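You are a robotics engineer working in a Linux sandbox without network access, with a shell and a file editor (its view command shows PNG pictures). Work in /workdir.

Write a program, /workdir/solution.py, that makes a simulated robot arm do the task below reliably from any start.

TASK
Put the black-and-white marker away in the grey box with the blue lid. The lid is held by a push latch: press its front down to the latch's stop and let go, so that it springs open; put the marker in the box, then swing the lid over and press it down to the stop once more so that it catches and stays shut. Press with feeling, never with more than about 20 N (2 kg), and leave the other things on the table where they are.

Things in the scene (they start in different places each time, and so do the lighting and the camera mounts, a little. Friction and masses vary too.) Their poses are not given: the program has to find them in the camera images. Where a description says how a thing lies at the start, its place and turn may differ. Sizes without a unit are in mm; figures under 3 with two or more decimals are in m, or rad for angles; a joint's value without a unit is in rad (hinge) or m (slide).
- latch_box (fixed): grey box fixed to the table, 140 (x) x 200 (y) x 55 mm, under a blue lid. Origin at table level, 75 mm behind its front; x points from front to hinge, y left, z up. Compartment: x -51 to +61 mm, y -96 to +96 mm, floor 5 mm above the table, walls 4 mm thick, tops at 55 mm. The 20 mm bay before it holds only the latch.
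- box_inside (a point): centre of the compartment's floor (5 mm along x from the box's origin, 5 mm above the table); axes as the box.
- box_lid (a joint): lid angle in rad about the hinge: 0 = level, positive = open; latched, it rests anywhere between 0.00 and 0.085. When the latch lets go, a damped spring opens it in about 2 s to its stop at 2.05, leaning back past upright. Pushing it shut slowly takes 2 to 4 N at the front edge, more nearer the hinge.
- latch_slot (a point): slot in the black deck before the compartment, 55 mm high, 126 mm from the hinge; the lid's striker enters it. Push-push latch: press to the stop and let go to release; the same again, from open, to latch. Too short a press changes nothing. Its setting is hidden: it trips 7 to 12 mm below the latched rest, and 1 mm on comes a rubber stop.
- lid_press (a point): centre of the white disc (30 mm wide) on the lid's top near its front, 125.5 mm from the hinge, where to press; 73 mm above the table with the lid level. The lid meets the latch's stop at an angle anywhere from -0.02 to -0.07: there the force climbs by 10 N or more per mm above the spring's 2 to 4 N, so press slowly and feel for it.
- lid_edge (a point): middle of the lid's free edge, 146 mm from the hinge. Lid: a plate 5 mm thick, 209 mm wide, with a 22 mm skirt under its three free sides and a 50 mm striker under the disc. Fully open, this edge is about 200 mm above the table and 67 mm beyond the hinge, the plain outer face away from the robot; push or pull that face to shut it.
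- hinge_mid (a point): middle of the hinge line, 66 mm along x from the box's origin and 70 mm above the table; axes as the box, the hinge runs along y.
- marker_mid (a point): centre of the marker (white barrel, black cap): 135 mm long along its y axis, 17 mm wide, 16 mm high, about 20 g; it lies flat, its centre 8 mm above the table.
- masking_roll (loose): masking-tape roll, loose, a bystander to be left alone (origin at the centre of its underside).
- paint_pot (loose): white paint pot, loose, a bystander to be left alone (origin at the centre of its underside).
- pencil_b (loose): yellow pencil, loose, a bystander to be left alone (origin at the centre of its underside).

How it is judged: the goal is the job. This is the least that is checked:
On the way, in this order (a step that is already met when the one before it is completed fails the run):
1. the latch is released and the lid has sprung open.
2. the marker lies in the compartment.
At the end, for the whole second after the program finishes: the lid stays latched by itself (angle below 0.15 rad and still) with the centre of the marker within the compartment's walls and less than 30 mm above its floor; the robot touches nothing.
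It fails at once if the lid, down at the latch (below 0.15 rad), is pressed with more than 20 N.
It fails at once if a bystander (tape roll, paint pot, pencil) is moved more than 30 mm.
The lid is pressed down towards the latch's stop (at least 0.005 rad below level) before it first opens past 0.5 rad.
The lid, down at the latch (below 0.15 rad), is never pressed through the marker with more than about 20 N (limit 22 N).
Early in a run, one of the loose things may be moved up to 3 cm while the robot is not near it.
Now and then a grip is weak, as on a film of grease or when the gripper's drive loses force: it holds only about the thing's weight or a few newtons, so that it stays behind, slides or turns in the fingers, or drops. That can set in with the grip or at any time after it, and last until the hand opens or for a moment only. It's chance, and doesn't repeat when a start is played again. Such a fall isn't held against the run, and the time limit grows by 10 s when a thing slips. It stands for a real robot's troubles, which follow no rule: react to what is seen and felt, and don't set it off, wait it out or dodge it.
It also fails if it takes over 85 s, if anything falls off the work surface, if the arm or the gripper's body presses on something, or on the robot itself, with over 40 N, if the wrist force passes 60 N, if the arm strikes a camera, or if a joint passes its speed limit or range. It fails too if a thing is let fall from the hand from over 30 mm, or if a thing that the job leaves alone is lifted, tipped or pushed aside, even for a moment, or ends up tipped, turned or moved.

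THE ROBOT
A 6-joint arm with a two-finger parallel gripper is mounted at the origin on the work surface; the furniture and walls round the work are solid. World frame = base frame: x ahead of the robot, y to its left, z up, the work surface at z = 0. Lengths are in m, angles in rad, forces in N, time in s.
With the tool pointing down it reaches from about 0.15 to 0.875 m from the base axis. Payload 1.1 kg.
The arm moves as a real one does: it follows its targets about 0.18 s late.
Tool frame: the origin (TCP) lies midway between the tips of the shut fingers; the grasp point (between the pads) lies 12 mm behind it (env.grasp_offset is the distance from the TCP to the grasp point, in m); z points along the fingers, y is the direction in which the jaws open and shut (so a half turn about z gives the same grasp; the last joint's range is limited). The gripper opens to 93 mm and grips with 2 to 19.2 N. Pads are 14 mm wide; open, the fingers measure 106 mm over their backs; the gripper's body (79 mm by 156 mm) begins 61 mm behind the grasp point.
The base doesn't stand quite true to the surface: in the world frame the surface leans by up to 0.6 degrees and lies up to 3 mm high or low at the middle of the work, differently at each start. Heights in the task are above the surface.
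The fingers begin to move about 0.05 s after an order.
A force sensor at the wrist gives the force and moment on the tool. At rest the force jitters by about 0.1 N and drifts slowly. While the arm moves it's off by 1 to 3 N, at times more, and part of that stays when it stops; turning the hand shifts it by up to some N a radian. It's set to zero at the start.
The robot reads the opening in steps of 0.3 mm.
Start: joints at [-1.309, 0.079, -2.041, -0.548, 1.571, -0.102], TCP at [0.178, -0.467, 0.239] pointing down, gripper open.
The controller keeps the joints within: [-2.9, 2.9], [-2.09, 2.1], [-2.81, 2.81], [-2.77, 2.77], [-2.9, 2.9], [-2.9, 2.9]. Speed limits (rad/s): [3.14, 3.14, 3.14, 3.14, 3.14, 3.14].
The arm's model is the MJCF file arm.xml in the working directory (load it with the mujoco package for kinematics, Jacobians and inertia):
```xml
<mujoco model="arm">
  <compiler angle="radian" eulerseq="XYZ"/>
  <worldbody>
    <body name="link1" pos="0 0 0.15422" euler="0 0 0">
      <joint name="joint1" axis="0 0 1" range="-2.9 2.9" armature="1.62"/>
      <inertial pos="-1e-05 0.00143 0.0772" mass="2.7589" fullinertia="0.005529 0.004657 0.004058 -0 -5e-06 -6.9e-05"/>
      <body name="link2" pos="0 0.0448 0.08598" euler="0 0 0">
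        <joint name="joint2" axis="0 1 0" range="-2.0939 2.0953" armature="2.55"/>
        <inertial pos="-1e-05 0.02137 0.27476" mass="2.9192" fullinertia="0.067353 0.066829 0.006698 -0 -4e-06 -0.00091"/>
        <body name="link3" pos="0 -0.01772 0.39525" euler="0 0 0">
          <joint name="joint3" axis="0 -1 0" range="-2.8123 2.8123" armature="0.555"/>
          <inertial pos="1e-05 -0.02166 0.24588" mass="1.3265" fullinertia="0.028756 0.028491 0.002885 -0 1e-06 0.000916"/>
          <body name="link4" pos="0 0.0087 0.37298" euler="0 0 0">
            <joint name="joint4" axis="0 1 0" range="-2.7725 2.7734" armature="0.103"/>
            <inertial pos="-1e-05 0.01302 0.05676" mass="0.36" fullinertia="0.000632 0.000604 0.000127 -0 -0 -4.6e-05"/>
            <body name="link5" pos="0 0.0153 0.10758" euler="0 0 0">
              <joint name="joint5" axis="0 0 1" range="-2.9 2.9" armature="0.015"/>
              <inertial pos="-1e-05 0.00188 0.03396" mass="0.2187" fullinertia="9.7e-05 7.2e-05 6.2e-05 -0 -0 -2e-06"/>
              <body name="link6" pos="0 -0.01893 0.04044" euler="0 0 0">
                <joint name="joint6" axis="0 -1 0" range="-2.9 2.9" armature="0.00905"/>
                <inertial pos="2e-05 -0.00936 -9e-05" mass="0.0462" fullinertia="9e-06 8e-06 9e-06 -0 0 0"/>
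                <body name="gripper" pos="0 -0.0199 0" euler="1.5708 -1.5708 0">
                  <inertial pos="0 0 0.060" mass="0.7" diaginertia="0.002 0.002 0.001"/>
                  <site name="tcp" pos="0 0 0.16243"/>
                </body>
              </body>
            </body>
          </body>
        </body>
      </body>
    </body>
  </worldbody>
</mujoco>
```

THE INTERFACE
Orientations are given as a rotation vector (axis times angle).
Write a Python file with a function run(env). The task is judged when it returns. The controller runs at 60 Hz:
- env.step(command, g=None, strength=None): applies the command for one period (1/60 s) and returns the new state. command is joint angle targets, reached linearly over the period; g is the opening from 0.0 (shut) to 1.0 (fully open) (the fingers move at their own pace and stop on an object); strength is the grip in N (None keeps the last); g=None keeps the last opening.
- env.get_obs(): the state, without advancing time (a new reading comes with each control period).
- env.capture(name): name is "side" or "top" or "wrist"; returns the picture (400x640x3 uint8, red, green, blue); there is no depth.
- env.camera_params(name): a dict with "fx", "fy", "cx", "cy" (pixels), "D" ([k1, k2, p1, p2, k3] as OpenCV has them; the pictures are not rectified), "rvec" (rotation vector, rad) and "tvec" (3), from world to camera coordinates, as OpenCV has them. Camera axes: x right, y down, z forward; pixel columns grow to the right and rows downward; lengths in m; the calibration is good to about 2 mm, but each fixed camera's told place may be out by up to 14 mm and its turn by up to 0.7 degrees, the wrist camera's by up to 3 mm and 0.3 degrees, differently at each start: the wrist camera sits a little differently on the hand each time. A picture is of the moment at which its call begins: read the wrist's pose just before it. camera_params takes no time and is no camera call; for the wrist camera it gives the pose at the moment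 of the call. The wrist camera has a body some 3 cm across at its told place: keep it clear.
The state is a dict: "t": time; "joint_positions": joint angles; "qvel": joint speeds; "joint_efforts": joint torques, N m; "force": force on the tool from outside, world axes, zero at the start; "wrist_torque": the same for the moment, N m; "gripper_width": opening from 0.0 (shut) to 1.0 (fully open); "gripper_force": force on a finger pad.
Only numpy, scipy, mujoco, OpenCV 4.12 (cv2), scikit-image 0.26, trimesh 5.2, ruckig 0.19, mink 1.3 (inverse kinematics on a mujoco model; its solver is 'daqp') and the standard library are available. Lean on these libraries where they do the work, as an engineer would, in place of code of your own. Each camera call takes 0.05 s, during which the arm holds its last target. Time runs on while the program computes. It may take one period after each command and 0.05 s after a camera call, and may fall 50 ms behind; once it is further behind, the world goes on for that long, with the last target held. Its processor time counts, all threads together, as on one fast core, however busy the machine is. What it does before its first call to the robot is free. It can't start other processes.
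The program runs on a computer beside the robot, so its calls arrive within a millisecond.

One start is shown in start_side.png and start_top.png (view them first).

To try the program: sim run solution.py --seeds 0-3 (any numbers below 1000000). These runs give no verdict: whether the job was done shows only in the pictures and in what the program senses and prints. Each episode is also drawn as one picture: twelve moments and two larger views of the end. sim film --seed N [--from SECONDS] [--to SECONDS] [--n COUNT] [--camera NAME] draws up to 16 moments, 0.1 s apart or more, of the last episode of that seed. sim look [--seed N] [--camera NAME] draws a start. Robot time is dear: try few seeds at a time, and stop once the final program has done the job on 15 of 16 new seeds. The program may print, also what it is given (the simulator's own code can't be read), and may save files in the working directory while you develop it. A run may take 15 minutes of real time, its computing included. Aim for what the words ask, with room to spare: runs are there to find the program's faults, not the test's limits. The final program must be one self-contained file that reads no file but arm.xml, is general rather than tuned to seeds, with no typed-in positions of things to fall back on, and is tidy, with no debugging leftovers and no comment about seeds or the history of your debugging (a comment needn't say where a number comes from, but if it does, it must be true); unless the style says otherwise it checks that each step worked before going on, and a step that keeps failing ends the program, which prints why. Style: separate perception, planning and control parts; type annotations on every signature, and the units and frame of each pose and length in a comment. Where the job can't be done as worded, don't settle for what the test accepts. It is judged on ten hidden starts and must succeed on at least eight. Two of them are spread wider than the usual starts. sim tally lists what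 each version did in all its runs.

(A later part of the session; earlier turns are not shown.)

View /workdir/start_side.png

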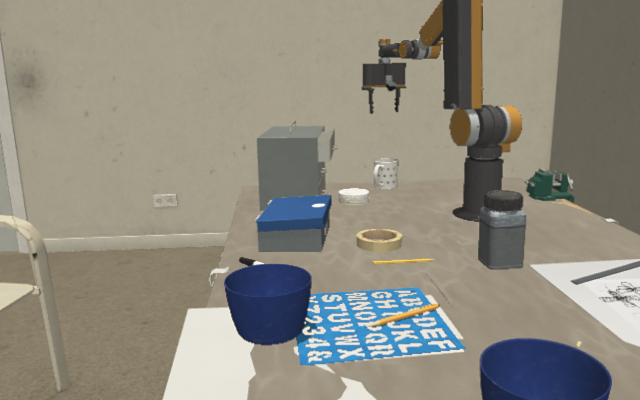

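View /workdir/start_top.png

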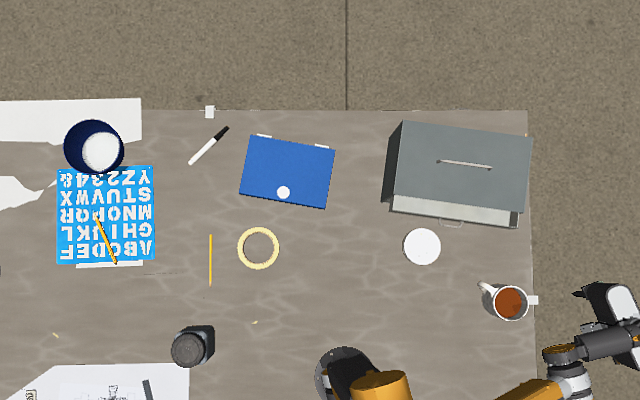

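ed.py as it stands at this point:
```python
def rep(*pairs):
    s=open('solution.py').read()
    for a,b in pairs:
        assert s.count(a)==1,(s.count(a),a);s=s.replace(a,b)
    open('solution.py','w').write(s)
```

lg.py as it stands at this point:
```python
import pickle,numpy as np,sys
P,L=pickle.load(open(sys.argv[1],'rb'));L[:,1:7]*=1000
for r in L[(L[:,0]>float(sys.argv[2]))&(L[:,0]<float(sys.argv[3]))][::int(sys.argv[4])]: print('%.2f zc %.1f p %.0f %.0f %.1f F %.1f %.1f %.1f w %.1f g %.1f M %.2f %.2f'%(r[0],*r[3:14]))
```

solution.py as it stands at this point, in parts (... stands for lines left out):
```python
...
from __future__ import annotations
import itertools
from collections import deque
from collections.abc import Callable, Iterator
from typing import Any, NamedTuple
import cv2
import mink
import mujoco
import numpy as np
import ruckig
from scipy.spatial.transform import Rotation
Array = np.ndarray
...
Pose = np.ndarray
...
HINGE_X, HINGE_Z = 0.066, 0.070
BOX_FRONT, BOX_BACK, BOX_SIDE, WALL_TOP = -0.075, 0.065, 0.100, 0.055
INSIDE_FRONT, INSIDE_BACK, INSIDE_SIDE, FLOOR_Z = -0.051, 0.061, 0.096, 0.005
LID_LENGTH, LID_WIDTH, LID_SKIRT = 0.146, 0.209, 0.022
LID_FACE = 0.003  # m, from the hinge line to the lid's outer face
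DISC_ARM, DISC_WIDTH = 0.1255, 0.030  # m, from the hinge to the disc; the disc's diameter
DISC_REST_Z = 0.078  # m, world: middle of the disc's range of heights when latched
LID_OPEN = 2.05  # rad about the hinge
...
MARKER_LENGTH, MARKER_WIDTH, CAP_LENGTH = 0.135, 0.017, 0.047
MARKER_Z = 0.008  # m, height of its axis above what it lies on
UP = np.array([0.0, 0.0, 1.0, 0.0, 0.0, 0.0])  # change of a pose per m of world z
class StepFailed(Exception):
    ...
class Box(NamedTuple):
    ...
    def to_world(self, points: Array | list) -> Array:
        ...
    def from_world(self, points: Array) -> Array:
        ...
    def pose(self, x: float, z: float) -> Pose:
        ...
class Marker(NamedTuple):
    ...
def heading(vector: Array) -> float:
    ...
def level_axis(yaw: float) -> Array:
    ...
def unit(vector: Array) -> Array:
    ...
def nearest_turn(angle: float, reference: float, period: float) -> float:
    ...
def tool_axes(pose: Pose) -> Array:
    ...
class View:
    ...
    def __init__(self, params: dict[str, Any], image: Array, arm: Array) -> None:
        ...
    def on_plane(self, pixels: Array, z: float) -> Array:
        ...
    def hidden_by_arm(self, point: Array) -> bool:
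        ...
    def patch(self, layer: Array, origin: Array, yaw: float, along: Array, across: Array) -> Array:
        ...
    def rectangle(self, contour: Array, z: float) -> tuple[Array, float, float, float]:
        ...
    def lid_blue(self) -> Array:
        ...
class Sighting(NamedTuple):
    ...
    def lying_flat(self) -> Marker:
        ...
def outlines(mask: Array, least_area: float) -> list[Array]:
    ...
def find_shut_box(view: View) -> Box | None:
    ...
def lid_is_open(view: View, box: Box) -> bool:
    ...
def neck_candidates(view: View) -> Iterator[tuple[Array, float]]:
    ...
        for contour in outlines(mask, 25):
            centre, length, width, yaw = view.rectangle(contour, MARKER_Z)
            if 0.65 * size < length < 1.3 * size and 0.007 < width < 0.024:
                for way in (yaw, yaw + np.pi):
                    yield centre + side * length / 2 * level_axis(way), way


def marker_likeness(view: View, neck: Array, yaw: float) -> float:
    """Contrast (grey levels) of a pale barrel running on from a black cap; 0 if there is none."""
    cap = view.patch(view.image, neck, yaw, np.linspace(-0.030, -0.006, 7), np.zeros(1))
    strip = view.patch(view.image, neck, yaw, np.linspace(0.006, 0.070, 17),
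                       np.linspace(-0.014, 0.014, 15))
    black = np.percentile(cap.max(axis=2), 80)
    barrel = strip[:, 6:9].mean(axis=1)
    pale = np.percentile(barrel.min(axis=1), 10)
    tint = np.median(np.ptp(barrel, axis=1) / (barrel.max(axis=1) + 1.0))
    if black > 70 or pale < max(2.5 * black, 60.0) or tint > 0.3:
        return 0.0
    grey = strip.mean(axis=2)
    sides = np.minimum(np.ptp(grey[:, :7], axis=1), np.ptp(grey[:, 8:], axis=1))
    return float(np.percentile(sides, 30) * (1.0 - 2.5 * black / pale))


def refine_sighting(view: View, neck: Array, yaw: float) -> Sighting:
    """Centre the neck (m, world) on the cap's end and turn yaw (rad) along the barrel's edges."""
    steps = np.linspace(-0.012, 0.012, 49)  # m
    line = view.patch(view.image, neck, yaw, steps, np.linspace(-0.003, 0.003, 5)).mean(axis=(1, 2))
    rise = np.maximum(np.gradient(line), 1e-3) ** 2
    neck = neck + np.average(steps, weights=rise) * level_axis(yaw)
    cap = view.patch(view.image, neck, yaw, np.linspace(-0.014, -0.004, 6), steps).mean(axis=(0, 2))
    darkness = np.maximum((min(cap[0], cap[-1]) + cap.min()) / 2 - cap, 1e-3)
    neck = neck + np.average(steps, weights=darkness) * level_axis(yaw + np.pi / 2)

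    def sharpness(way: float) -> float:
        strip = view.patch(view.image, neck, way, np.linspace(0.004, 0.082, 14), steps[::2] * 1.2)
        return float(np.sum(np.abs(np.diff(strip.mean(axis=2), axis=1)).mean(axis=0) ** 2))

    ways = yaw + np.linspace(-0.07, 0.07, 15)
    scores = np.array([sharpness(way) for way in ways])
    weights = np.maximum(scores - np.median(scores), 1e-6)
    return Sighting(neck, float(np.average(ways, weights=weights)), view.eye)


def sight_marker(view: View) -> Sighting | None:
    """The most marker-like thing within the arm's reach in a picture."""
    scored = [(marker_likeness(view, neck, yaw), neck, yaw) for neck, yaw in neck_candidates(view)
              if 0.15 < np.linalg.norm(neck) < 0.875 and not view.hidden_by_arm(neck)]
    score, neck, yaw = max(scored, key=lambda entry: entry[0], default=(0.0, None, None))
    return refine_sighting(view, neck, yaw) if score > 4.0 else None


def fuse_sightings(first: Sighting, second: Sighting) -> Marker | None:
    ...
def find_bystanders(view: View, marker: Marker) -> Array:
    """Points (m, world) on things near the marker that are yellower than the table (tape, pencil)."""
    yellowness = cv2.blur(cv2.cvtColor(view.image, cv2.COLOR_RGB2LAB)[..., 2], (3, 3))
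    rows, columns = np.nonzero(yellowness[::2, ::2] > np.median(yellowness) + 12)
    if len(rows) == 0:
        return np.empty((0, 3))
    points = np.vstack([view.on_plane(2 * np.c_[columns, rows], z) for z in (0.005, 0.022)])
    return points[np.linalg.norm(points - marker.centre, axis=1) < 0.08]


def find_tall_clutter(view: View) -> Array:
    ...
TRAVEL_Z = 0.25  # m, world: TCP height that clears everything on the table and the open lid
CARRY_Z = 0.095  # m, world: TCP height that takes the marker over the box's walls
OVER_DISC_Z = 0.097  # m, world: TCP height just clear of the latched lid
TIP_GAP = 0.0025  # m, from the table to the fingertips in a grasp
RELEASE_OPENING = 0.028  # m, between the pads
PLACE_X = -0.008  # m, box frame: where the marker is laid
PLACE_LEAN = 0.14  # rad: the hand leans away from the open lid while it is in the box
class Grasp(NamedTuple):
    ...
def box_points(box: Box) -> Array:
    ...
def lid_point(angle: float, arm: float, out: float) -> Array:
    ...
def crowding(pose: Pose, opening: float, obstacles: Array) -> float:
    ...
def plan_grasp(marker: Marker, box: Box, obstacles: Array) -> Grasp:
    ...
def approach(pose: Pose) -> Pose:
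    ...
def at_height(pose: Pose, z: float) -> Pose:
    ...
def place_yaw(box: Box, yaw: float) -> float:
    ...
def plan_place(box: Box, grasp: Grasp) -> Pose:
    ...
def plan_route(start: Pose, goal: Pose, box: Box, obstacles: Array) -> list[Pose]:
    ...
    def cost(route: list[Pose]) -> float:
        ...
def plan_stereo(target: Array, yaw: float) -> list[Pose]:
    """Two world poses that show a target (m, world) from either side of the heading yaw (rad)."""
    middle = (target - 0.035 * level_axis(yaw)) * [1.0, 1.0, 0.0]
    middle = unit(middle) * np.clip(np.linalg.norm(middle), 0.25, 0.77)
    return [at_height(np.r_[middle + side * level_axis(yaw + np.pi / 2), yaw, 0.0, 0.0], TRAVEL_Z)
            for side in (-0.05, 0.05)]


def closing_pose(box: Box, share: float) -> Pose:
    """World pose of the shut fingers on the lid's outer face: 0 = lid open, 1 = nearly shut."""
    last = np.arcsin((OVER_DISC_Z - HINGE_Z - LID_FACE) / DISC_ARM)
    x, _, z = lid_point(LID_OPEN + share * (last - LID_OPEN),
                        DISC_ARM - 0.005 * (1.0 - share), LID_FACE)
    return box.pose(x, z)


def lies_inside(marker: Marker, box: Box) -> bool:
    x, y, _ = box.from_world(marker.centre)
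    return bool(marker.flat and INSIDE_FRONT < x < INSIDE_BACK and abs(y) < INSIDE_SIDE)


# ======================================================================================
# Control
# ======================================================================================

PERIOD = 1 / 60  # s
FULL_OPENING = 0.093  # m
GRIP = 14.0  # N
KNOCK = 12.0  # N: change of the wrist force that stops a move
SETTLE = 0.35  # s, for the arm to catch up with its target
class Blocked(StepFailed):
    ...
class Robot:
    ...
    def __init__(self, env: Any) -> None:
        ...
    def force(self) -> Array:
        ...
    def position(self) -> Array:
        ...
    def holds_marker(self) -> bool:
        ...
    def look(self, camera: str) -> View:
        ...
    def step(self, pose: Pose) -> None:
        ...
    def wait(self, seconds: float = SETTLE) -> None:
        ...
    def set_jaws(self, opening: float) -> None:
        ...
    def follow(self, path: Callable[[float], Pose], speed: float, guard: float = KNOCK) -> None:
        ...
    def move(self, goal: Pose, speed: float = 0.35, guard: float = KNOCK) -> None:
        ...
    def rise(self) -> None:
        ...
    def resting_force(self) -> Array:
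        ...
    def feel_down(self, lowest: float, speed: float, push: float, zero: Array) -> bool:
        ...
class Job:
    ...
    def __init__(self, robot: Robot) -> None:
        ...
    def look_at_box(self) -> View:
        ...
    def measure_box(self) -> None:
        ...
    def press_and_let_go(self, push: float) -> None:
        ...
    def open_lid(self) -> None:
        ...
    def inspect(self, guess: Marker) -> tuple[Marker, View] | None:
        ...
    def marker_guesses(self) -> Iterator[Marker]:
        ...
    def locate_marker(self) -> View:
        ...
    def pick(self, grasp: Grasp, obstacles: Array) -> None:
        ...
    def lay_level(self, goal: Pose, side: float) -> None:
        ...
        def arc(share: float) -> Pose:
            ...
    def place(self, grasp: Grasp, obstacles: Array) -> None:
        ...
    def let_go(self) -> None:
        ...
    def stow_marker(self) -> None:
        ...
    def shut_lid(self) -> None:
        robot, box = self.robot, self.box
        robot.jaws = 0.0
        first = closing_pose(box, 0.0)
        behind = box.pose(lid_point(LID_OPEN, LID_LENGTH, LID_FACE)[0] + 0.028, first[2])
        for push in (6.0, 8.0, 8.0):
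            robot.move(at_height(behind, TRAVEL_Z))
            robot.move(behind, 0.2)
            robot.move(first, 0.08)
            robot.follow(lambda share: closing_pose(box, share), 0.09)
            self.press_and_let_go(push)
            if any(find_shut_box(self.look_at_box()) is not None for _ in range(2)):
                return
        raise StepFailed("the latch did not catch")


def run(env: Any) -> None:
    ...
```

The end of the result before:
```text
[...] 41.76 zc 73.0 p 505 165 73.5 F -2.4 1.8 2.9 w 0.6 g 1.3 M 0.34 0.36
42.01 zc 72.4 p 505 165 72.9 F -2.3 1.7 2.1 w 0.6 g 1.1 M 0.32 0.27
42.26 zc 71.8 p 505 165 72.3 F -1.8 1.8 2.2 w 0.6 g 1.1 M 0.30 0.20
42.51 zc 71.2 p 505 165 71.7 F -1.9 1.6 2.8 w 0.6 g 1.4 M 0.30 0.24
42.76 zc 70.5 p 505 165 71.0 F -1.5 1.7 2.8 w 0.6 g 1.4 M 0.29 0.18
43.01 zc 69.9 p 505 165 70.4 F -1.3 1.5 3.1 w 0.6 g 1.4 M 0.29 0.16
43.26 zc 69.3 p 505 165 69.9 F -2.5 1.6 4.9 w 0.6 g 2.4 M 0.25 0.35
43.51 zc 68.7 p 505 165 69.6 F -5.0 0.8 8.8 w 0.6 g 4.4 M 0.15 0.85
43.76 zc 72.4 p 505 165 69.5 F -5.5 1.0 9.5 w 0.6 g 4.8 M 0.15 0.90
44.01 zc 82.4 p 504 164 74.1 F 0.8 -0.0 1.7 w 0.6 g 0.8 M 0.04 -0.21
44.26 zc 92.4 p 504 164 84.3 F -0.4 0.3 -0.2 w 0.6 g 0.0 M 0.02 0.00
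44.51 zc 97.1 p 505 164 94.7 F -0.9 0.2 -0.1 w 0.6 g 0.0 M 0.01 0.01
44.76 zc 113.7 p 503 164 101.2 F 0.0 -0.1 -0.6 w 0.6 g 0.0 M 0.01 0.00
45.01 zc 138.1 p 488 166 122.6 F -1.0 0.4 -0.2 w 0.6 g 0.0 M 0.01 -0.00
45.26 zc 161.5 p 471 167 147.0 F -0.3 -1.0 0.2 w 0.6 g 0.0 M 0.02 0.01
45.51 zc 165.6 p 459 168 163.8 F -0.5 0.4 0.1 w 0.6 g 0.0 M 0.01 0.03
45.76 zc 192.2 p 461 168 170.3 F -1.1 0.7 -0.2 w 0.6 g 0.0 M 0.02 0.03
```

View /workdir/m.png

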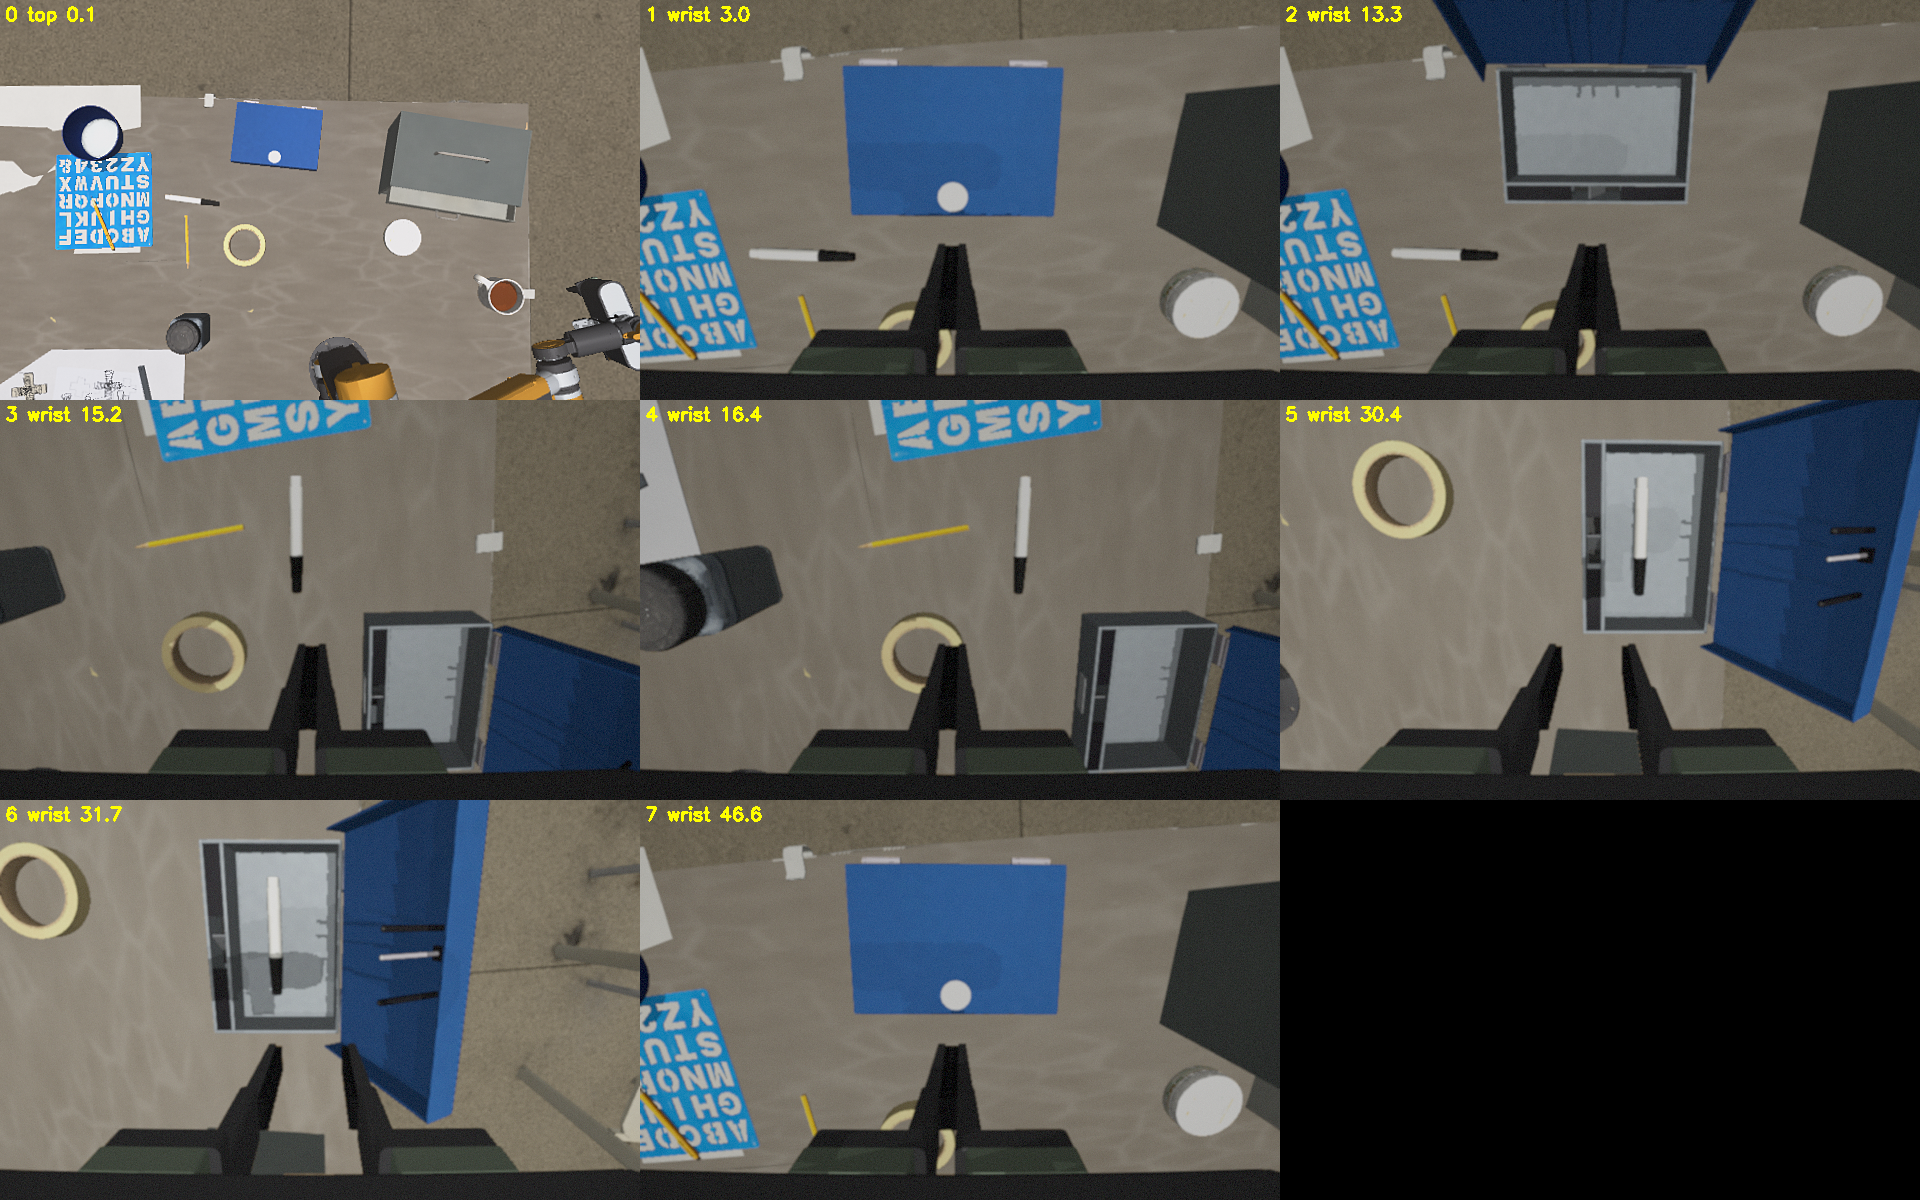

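```bash
cd /workdir; python - <<'E'
from ed import rep
s=open('solution.py').read()
a=s.index('def closing_pose');b=s.index('def lies_inside')
rep((s[a:b],'''def closing_pose(box: Box, share: float) -> Pose:
    """World pose of the shut fingers on the lid's outer face: 0 = lid open, 1 = nearly shut.

    The fingers' side takes the free edge along until the lid is upright; from there their tips
    push on the disc. In both stretches they move with the spot they touch, so as not to rub.
    """
    last = np.arcsin((OVER_DISC_Z - HINGE_Z - LID_FACE) / DISC_ARM)
    angle = LID_OPEN + share * (last - LID_OPEN)
    arm = LID_LENGTH if angle > np.pi / 2 else DISC_ARM
    x, _, z = lid_point(angle, arm, LID_FACE)
    return box.pose(x + 0.006 * (1.0 - share), z - (arm - DISC_ARM) - 0.004 * (1.0 - share))


'''),
("box.pose(lid_point(LID_OPEN, LID_LENGTH, LID_FACE)[0] + 0.028, first[2])","first + np.r_[0.024 * level_axis(box.yaw), 0.0, 0.0, 0.0] - 0.008 * UP"),
('''    if black > 70 or pale < max(2.5 * black, 60.0) or tint > 0.3:
        return 0.0
''','''    cap_tint = np.ptp(cap.mean(axis=(0, 1)))
    if black > 70 or cap_tint > 15 or pale < max(2.2 * black, 55.0) or tint > 0.3:
        return 0.0
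    beside_cap = view.patch(view.image, neck, yaw, np.linspace(-0.058, -0.004, 10),
                            np.array([-0.014, 0.014]))
    free = np.mean(beside_cap.max(axis=2) > black + 12)
'''),
("(1.0 - 2.5 * black / pale))","(1.0 - 2.2 * black / pale) * free ** 2)"))
E
cat solution.py tail.txt > dbg.py; sim run dbg.py --seeds 2-5
```

```text
seed 2: ran (52.18 s, 0.21 s of it while the program computed)
  peaks (forces smoothed over 0.04 s; joint_speed as a share of its limit): {'wrist_N': 11.05, 'joint_speed': 0.48}
  printed:
    4.0-13.9 press_and_let_go  pk 11.3
    18.0-18.0 fuse_sightings (array([0.589, 0.401, 0.008]), array([0.703, 0.712, 0.   ]), True, 'box', array([0.027, 0.287, 0.008])) 
    18.0-18.0 plan_grasp (array([ 0.589,  0.401,  0.003,  0.792,  0.   , -0.   ]), 0.04, -0.0) 
    18.0-24.0 pick  pk 8.4
    24.0-29.6 place  pk 6.2
    33.9-33.9 fuse_sightings (array([0.497, 0.128, 0.008]), array([0.209, 0.978, 0.   ]), True, 'box', array([-0.006,  0.001,  0.008])) 
    39.8-49.6 press_and_let_go  pk 11.1
    33.9-50.8 shut_lid  pk 11.1
    Done: the marker is in the box and the lid is latched.
    d/r_5451.pkl Box(origin=array([0.502, 0.127, 0.   ]), yaw=np.float64(-0.2134419750415999))
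seed 3: ran (52.97 s, 0.22 s of it while the program computed)
  peaks (forces smoothed over 0.04 s; joint_speed as a share of its limit): {'wrist_N': 11.9, 'joint_speed': 0.5}
  printed:
    3.9-13.8 press_and_let_go  pk 11.8
    17.9-17.9 fuse_sightings (array([0.423, 0.396, 0.008]), array([-0.864, -0.503,  0.   ]), True, 'box', array([-0.11 ,  0.311,  0.008])) 
    17.9-17.9 plan_grasp (array([0.423, 0.396, 0.003, 0.527, 0.   , 0.   ]), 0.04, -0.0) 
    17.9-24.5 pick  pk 11.3
    24.5-30.4 place  pk 5.5
    34.7-34.7 fuse_sightings (array([0.528, 0.086, 0.008]), array([-0.004, -1.   ,  0.   ]), True, 'box', array([-0.007,  0.001,  0.008])) 
    40.6-50.4 press_and_let_go  pk 12.2
    34.7-51.6 shut_lid  pk 12.2
    Done: the marker is in the box and the lid is latched.
    d/r_963.pkl Box(origin=array([0.535, 0.086, 0.   ]), yaw=np.float64(0.006931530043636336))
seed 4: ran (46.71 s, 0.38 s of it while the program computed)
  peaks (forces smoothed over 0.04 s; joint_speed as a share of its limit): {'wrist_N': 10.84, 'joint_speed': 0.57}
  printed:
    4.1-11.5 press_and_let_go  pk 10.8
    15.4-15.4 fuse_sightings (array([0.574, 0.356, 0.008]), array([-0.996, -0.093,  0.   ]), True, 'box', array([-0.023,  0.22 ,  0.008])) 
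    15.4-15.4 plan_grasp (array([0.574, 0.356, 0.003, 0.093, 0.   , 0.   ]), 0.04, -0.0) 
    15.4-21.5 pick  pk 9.5
    21.5-26.6 place  pk 3.0
    30.9-30.9 fuse_sightings (array([0.546, 0.137, 0.008]), array([-0.21 , -0.978,  0.   ]), True, 'box', array([-0.003,  0.001,  0.008])) 
    36.8-44.2 press_and_let_go  pk 10.7
    30.9-45.4 shut_lid  pk 10.7
    Done: the marker is in the box and the lid is latched.
    d/r_8038.pkl Box(origin=array([0.549, 0.135, 0.   ]), yaw=np.float64(-0.2165651972099898))
seed 5: ran (52.13 s, 0.3 s of it while the program computed)
  peaks (forces smoothed over 0.04 s; joint_speed as a share of its limit): {'wrist_N': 12.29, 'joint_speed': 0.66}
  printed:
    3.9-13.7 press_and_let_go  pk 11.2
    17.7-17.7 fuse_sightings (array([0.513, 0.249, 0.008]), array([ 0.357, -0.934,  0.   ]), True, 'box', array([-0.091,  0.213,  0.008])) 
    17.7-17.7 plan_grasp (array([ 0.513,  0.249,  0.003, -1.206,  0.   , -0.   ]), 0.04, -0.0) 
    17.7-24.0 pick  pk 11.7
    24.0-29.6 place  pk 5.2
    34.0-34.0 fuse_sightings (array([0.566, 0.028, 0.008]), array([-0.123, -0.992,  0.   ]), True, 'box', array([-0.01 , -0.   ,  0.008])) 
    39.8-49.6 press_and_let_go  pk 12.7
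    34.0-50.8 shut_lid  pk 12.7
    Done: the marker is in the box and the lid is latched.
    d/r_3045.pkl Box(origin=array([0.575, 0.027, 0.   ]), yaw=np.float64(-0.13230131558128333))
seed 2 drawn, picture: /workdir/pics/film_8_2.png
seed 3 drawn, picture: /workdir/pics/film_8_3.png
seed 4 drawn, picture: /workdir/pics/film_8_4.png
seed 5 drawn, picture: /workdir/pics/film_8_5.png
4 run
```

```bash
cd /workdir; cat > t1.py <<'E'
import solution as S,pickle,cv2,numpy as np,glob,sys
np.set_printoptions(precision=4,suppress=True)
T=[]
for f in sys.argv[1:] or sorted(glob.glob('d/r_*.pkl')):
    P,L=pickle.load(open(f,'rb'));out=[]
    for k,(t,n,c,im) in enumerate(P):
        v=S.View(c,im,np.zeros((0,4)));s=S.sight_marker(v)
        if s is None: out.append('-');continue
        sc=[(S.marker_likeness(v,n,y),np.linalg.norm(n-s.neck)) for n,y in S.neck_candidates(v)]
        out.append('%d/%.1f'%(max(a for a,b in sc if b<.015),max([a for a,b in sc if b>.015]+[0])))
        if k==4:
            im=im.copy();y=cv2.blur(cv2.cvtColor(im,cv2.COLOR_RGB2LAB)[...,2],(3,3));im[y>np.median(y)+12]=(255,0,255)
        if k in(4,5,6):T.append(im[:,:,::-1])
    print(f,out)
while len(T)%3:T.append(T[0]*0)
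cv2.imwrite('m.png',cv2.resize(np.vstack([np.hstack(T[i:i+3]) for i in range(0,len(T),3)]),None,fx=.75,fy=.75,interpolation=cv2.INTER_AREA))
E
python t1.py d/r_{5451,963,8038,3045}.pkl; python lg.py d/r_3045.pkl 36 40 12
```

View /workdir/m.png

```text
d/r_5451.pkl ['68/1.1', '43/1.6', '45/1.5', '47/2.7', '47/1.1', '34/0.5', '34/0.5', '-']
d/r_963.pkl ['51/0.8', '43/42.1', '46/42.4', '9/0.8', '10/0.9', '8/0.4', '9/1.4', '35/0.0']
d/r_8038.pkl ['72/0.5', '52/1.2', '50/1.2', '36/7.9', '31/3.6', '10/0.0', '8/0.5', '-']
d/r_3045.pkl ['65/0.6', '42/0.7', '43/0.7', '47/0.0', '11/1.5', '32/0.7', '29/1.0', '-']
36.02 zc 194.8 p 741 5 226.4 F 0.5 -0.0 -0.1 w 0.6 g 0.0 M -0.02 -0.01
36.22 zc 167.7 p 740 5 189.5 F 0.3 -1.3 -0.0 w 0.6 g 0.0 M -0.03 0.01
36.42 zc 165.8 p 740 5 168.8 F 0.2 -0.6 -0.6 w 0.6 g 0.0 M -0.03 0.00
36.62 zc 169.7 p 737 5 165.3 F -0.4 -0.6 0.0 w 0.6 g 0.0 M -0.02 -0.01
36.82 zc 173.6 p 725 6 170.2 F -0.3 -1.1 -0.1 w 0.6 g 0.0 M -0.03 0.01
37.02 zc 175.2 p 718 7 174.0 F -0.0 -0.7 0.0 w 0.6 g 0.0 M -0.04 -0.00
37.22 zc 183.0 p 710 8 176.7 F 2.3 -1.2 0.2 w 0.6 g 1.1 M -0.15 -0.36
37.42 zc 188.8 p 692 10 184.1 F 1.8 -2.5 -0.5 w 0.6 g 1.1 M -0.29 -0.31
37.62 zc 192.0 p 673 13 189.5 F 1.2 -2.3 -1.1 w 0.6 g 1.1 M -0.37 -0.32
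37.82 zc 192.5 p 653 15 192.3 F 1.6 -2.4 -1.0 w 0.6 g 1.1 M -0.33 -0.34
38.02 zc 190.7 p 635 18 192.4 F 2.1 -2.5 -1.4 w 0.6 g 1.3 M -0.41 -0.46
38.22 zc 186.6 p 618 20 190.4 F 2.5 -3.4 -1.2 w 0.6 g 1.3 M -0.45 -0.49
38.42 zc 180.4 p 602 23 186.0 F 3.2 -3.1 -1.1 w 0.6 g 1.3 M -0.47 -0.53
38.62 zc 172.0 p 586 25 179.2 F 3.0 -3.0 -0.5 w 0.6 g 1.3 M -0.40 -0.53
38.82 zc 161.7 p 571 27 170.5 F 2.9 -2.7 -0.3 w 0.6 g 1.3 M -0.33 -0.60
39.02 zc 149.8 p 558 29 160.0 F 3.5 -1.8 -0.2 w 0.6 g 1.3 M -0.23 -0.64
39.22 zc 136.3 p 546 31 148.2 F 3.0 -1.0 0.6 w 0.6 g 1.2 M -0.12 -0.63
39.42 zc 121.6 p 536 32 135.2 F 3.5 -1.4 1.1 w 0.6 g 1.3 M -0.06 -0.67
39.62 zc 105.9 p 528 33 119.5 F 4.0 0.2 1.9 w 0.6 g 1.4 M 0.01 -0.64
39.82 zc 97.0 p 522 34 103.9 F 2.5 -0.0 1.3 w 0.6 g 1.3 M 0.06 -0.57
```

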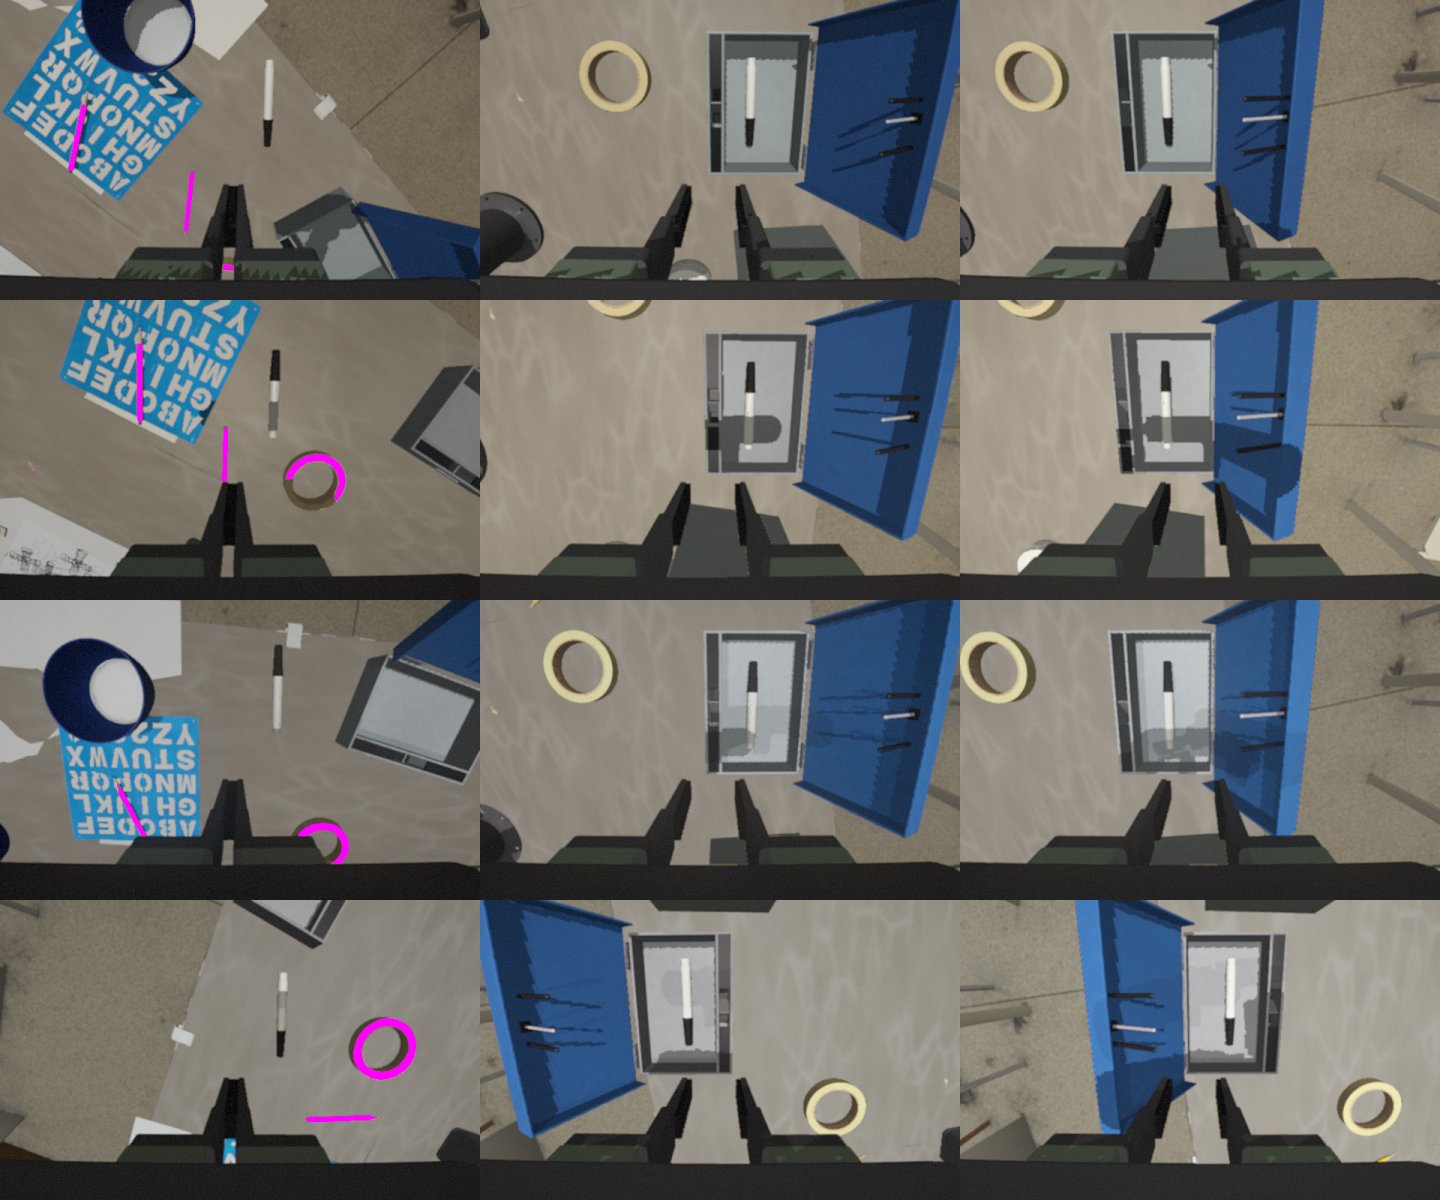

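```bash
cd /workdir; python - <<'E'
from ed import rep
s=open('solution.py').read()
a=s.index('def marker_likeness');b=s.index('def refine_sighting')
rep((s[a:b],'''def marker_likeness(view: View, neck: Array, yaw: float) -> float:
    """How well (0 to 1) a black cap ends at the neck (m, world) and a pale barrel runs on from it.

    In shadow the barrel is no brighter than the table, so only its edges and lack of colour count.
    """
    cap = view.patch(view.image, neck, yaw, np.linspace(-0.034, -0.006, 8),
                     np.linspace(-0.0025, 0.0025, 3))
    strip = view.patch(view.image, neck, yaw, np.linspace(0.006, 0.070, 17),
                       np.linspace(-0.014, 0.014, 15))
    black = np.percentile(cap.max(axis=2), 80)
    barrel = strip[:, 6:9].mean(axis=1)
    pale = np.percentile(barrel.min(axis=1), 10)
    tint = np.median(np.ptp(barrel, axis=1) / (barrel.max(axis=1) + 1.0))
    cap_tint = np.ptp(cap.mean(axis=(0, 1)))
    if black > 70 or cap_tint > 15 or pale < max(1.8 * black, 50.0) or tint > 0.3:
        return 0.0
    clear = view.patch(view.image, neck, yaw, np.linspace(-0.056, -0.004, 10),
                       np.array([-0.014, 0.0, 0.014])).max(axis=2) > black + 12
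    cap_outline = 0.75 * clear[:, ::2].mean() + 0.25 * clear[0, 1]
    grey = strip.mean(axis=2)
    edges = np.minimum(np.ptp(grey[:, :6], axis=1), np.ptp(grey[:, 9:], axis=1))
    plain = np.mean(np.ptp(grey[:, 6:9], axis=1) < 0.2 * grey[:, 7])
    return float(cap_outline ** 2 * plain * np.mean(np.clip(edges / 15.0, 0.0, 1.0)))


'''),
("score > 4.0","score > 0.25"),
('''    yellowness = cv2.blur(cv2.cvtColor(view.image, cv2.COLOR_RGB2LAB)[..., 2], (3, 3))
    rows, columns = np.nonzero(yellowness[::2, ::2] > np.median(yellowness) + 12)
''','''    red, green, blue = cv2.split(cv2.blur(view.image, (3, 3))[::2, ::2] + 1.0)
    yellowness = np.log(green / blue)
    rows, columns = np.nonzero((yellowness > np.median(yellowness[red > 60]) + 0.16) & (red > 60))
'''))
t=open('tail.txt').read()
t=t.replace("_R=[]\n","""_R=[]
_v=View.__init__
def _vi(s,p,im,arm): _v(s,p,im,arm);_R[0].env.P[-1][2]['arm']=arm
View.__init__=_vi
""")
open('tail.txt','w').write(t)
t=open('t1.py').read()
t=t.replace("np.zeros((0,4))","c.get('arm',np.zeros((0,4)))").replace("'%d/%.1f'","'%.2f/%.2f'").replace("neck_candidates(v)]","neck_candidates(v) if not v.hidden_by_arm(n)]")
t=t.replace("y=cv2.blur(cv2.cvtColor(im,cv2.COLOR_RGB2LAB)[...,2],(3,3));im[y>np.median(y)+12]","r,g,b=cv2.split(cv2.blur(im,(3,3))+1.);y=np.log(g/b);im[(y>np.median(y[r>60])+.16)&(r>60)]")
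open('t1.py','w').write(t)
E
python t1.py
cat > drop.txt <<'E'
_D={'t':None}
def _hook(s,g,st):
    r=_R[0];t=r.state['t']
    if _D['t'] is None and r.carrying:
        b=_J[0].box.from_world(r.position())
        if COND: _D['t']=t;print('DROP',t,b)
    if _D['t'] and t<_D['t']+.15: return .235,st
    return g,st
E
(cat solution.py tail.txt; sed 's/COND/b[1]<.085 and b[0]>-.07/' drop.txt) > dropA.py
(cat solution.py tail.txt; sed 's/COND/b[1]<.15 and b[2]>.07/' drop.txt) > dropB.py
sim run dropA.py --seeds 1; sim run dropB.py --seeds 10; sim run dropA.py --seeds 8
```

View /workdir/m.png

```text
d/r_3045.pkl ['1.00/0.14', '1.00/0.18', '1.00/0.18', '1.00/0.21', '0.96/0.18', '1.00/0.17', '1.00/0.12', '-']
d/r_5451.pkl ['1.00/0.24', '1.00/0.21', '1.00/0.22', '1.00/0.22', '1.00/0.22', '1.00/0.20', '1.00/0.21', '-']
d/r_8038.pkl ['1.00/0.29', '1.00/0.33', '1.00/0.34', '1.00/0.17', '1.00/0.10', '1.00/0.00', '1.00/0.19', '-']
d/r_8118.pkl ['1.00/0.16', '1.00/0.31', '1.00/0.33', '1.00/0.40', '1.00/0.35', '1.00/0.00', '1.00/0.26', '-']
d/r_963.pkl ['1.00/0.14', '1.00/0.36', '1.00/0.41', '1.00/0.18', '1.00/0.24', '1.00/0.90', '1.00/0.19', '0.28/0.00']
seed 1: ran (47.21 s, 0.16 s of it while the program computed)
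  peaks (forces smoothed over 0.04 s; joint_speed as a share of its limit): {'wrist_N': 12.44, 'joint_speed': 0.6}
  printed:
    3.9-12.4 press_and_let_go  pk 11.3
    16.4-16.4 fuse_sightings (array([0.525, 0.274, 0.008]), array([ 0.834, -0.551,  0.   ]), True, 'box', array([0.047, 0.193, 0.008])) 
    16.4-16.4 plan_grasp (array([0.508, 0.286, 0.003, 2.558, 0.   , 0.   ]), 0.04, -0.02) 
    16.4-24.4 pick  pk 10.3
    DROP 26.3417 [-0.023  0.082  0.095]
    At 26.6 s the marker slipped out of the fingers.
    30.3-30.3 fuse_sightings (array([0.491, 0.086, 0.008]), array([ 0.104, -0.995,  0.   ]), True, 'box', array([-0.019,  0.013,  0.008])) 
    36.2-44.7 press_and_let_go  pk 12.7
    30.3-45.9 shut_lid  pk 12.7
    Done: the marker is in the box and the lid is latched.
    d/r_7528.pkl Box(origin=array([0.512, 0.077, 0.   ]), yaw=np.float64(0.1746655173322056))
seed 1 drawn, picture: /workdir/pics/film_9_1.png
1 run
seed 10: ran (35.54 s, 0.14 s of it while the program computed)
  peaks (forces smoothed over 0.04 s; joint_speed as a share of its limit): {'wrist_N': 12.98, 'joint_speed': 0.39}
  printed:
    3.9-11.9 press_and_let_go  pk 11.7
    15.8-15.8 fuse_sightings (array([0.456, 0.26 , 0.008]), array([-0.886,  0.464,  0.   ]), True, 'box', array([-0.07 ,  0.178,  0.008])) 
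    15.8-15.8 plan_grasp (array([ 0.456,  0.26 ,  0.003, -0.482,  0.   ,  0.   ]), 0.04, -0.0) 
    15.8-21.8 pick  pk 13.4
    DROP 22.325 [-0.061  0.147  0.095]
    At 22.6 s the marker slipped out of the fingers.
    28.7-28.7 fuse_sightings None 
    Stopped: the marker is nowhere to be seen.
    d/r_794.pkl Box(origin=array([0.492, 0.072, 0.   ]), yaw=np.float64(-0.1865629564755391))
seed 10 drawn, picture: /workdir/pics/film_10_10.png
1 run
seed 8: ran (60.93 s, 0.37 s of it while the program computed)
  peaks (forces smoothed over 0.04 s; joint_speed as a share of its limit): {'wrist_N': 23.1, 'joint_speed': 0.57}
  printed:
    4.4-13.9 press_and_let_go  pk 11.1
    18.2-18.2 fuse_sightings None 
    20.2-20.2 fuse_sightings None 
    20.2-20.2 plan_grasp (array([0.473, 0.296, 0.003, 1.65 , 0.   , 0.   ]), 0.04, -0.01) 
    At 26.2 s the fingers did not close on the marker.
    30.6-30.6 fuse_sightings (array([0.387, 0.319, 0.008]), array([-0.273,  0.962,  0.   ]), True, 'box', array([-0.143,  0.079,  0.008])) 
    30.6-30.6 plan_grasp (array([ 0.387,  0.319,  0.003, -1.294,  0.   ,  0.   ]), 0.04, -0.0) 
    30.6-38.4 pick  pk 12.3
    DROP 39.1 [-0.069  0.032  0.095]
    At 39.4 s the marker slipped out of the fingers.
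    43.0-43.0 fuse_sightings (array([0.584, 0.269, 0.008]), array([-0.055,  0.998,  0.   ]), True, 'box', array([0.048, 0.01 , 0.008])) 
    49.0-58.4 press_and_let_go  pk 11.1
    43.0-59.6 shut_lid  pk 11.1
    Done: the marker is in the box and the lid is latched.
    d/r_246.pkl Box(origin=array([0.537, 0.255, 0.   ]), yaw=np.float64(0.0984454557823522))
seed 8 drawn, picture: /workdir/pics/film_11_8.png
1 run
```

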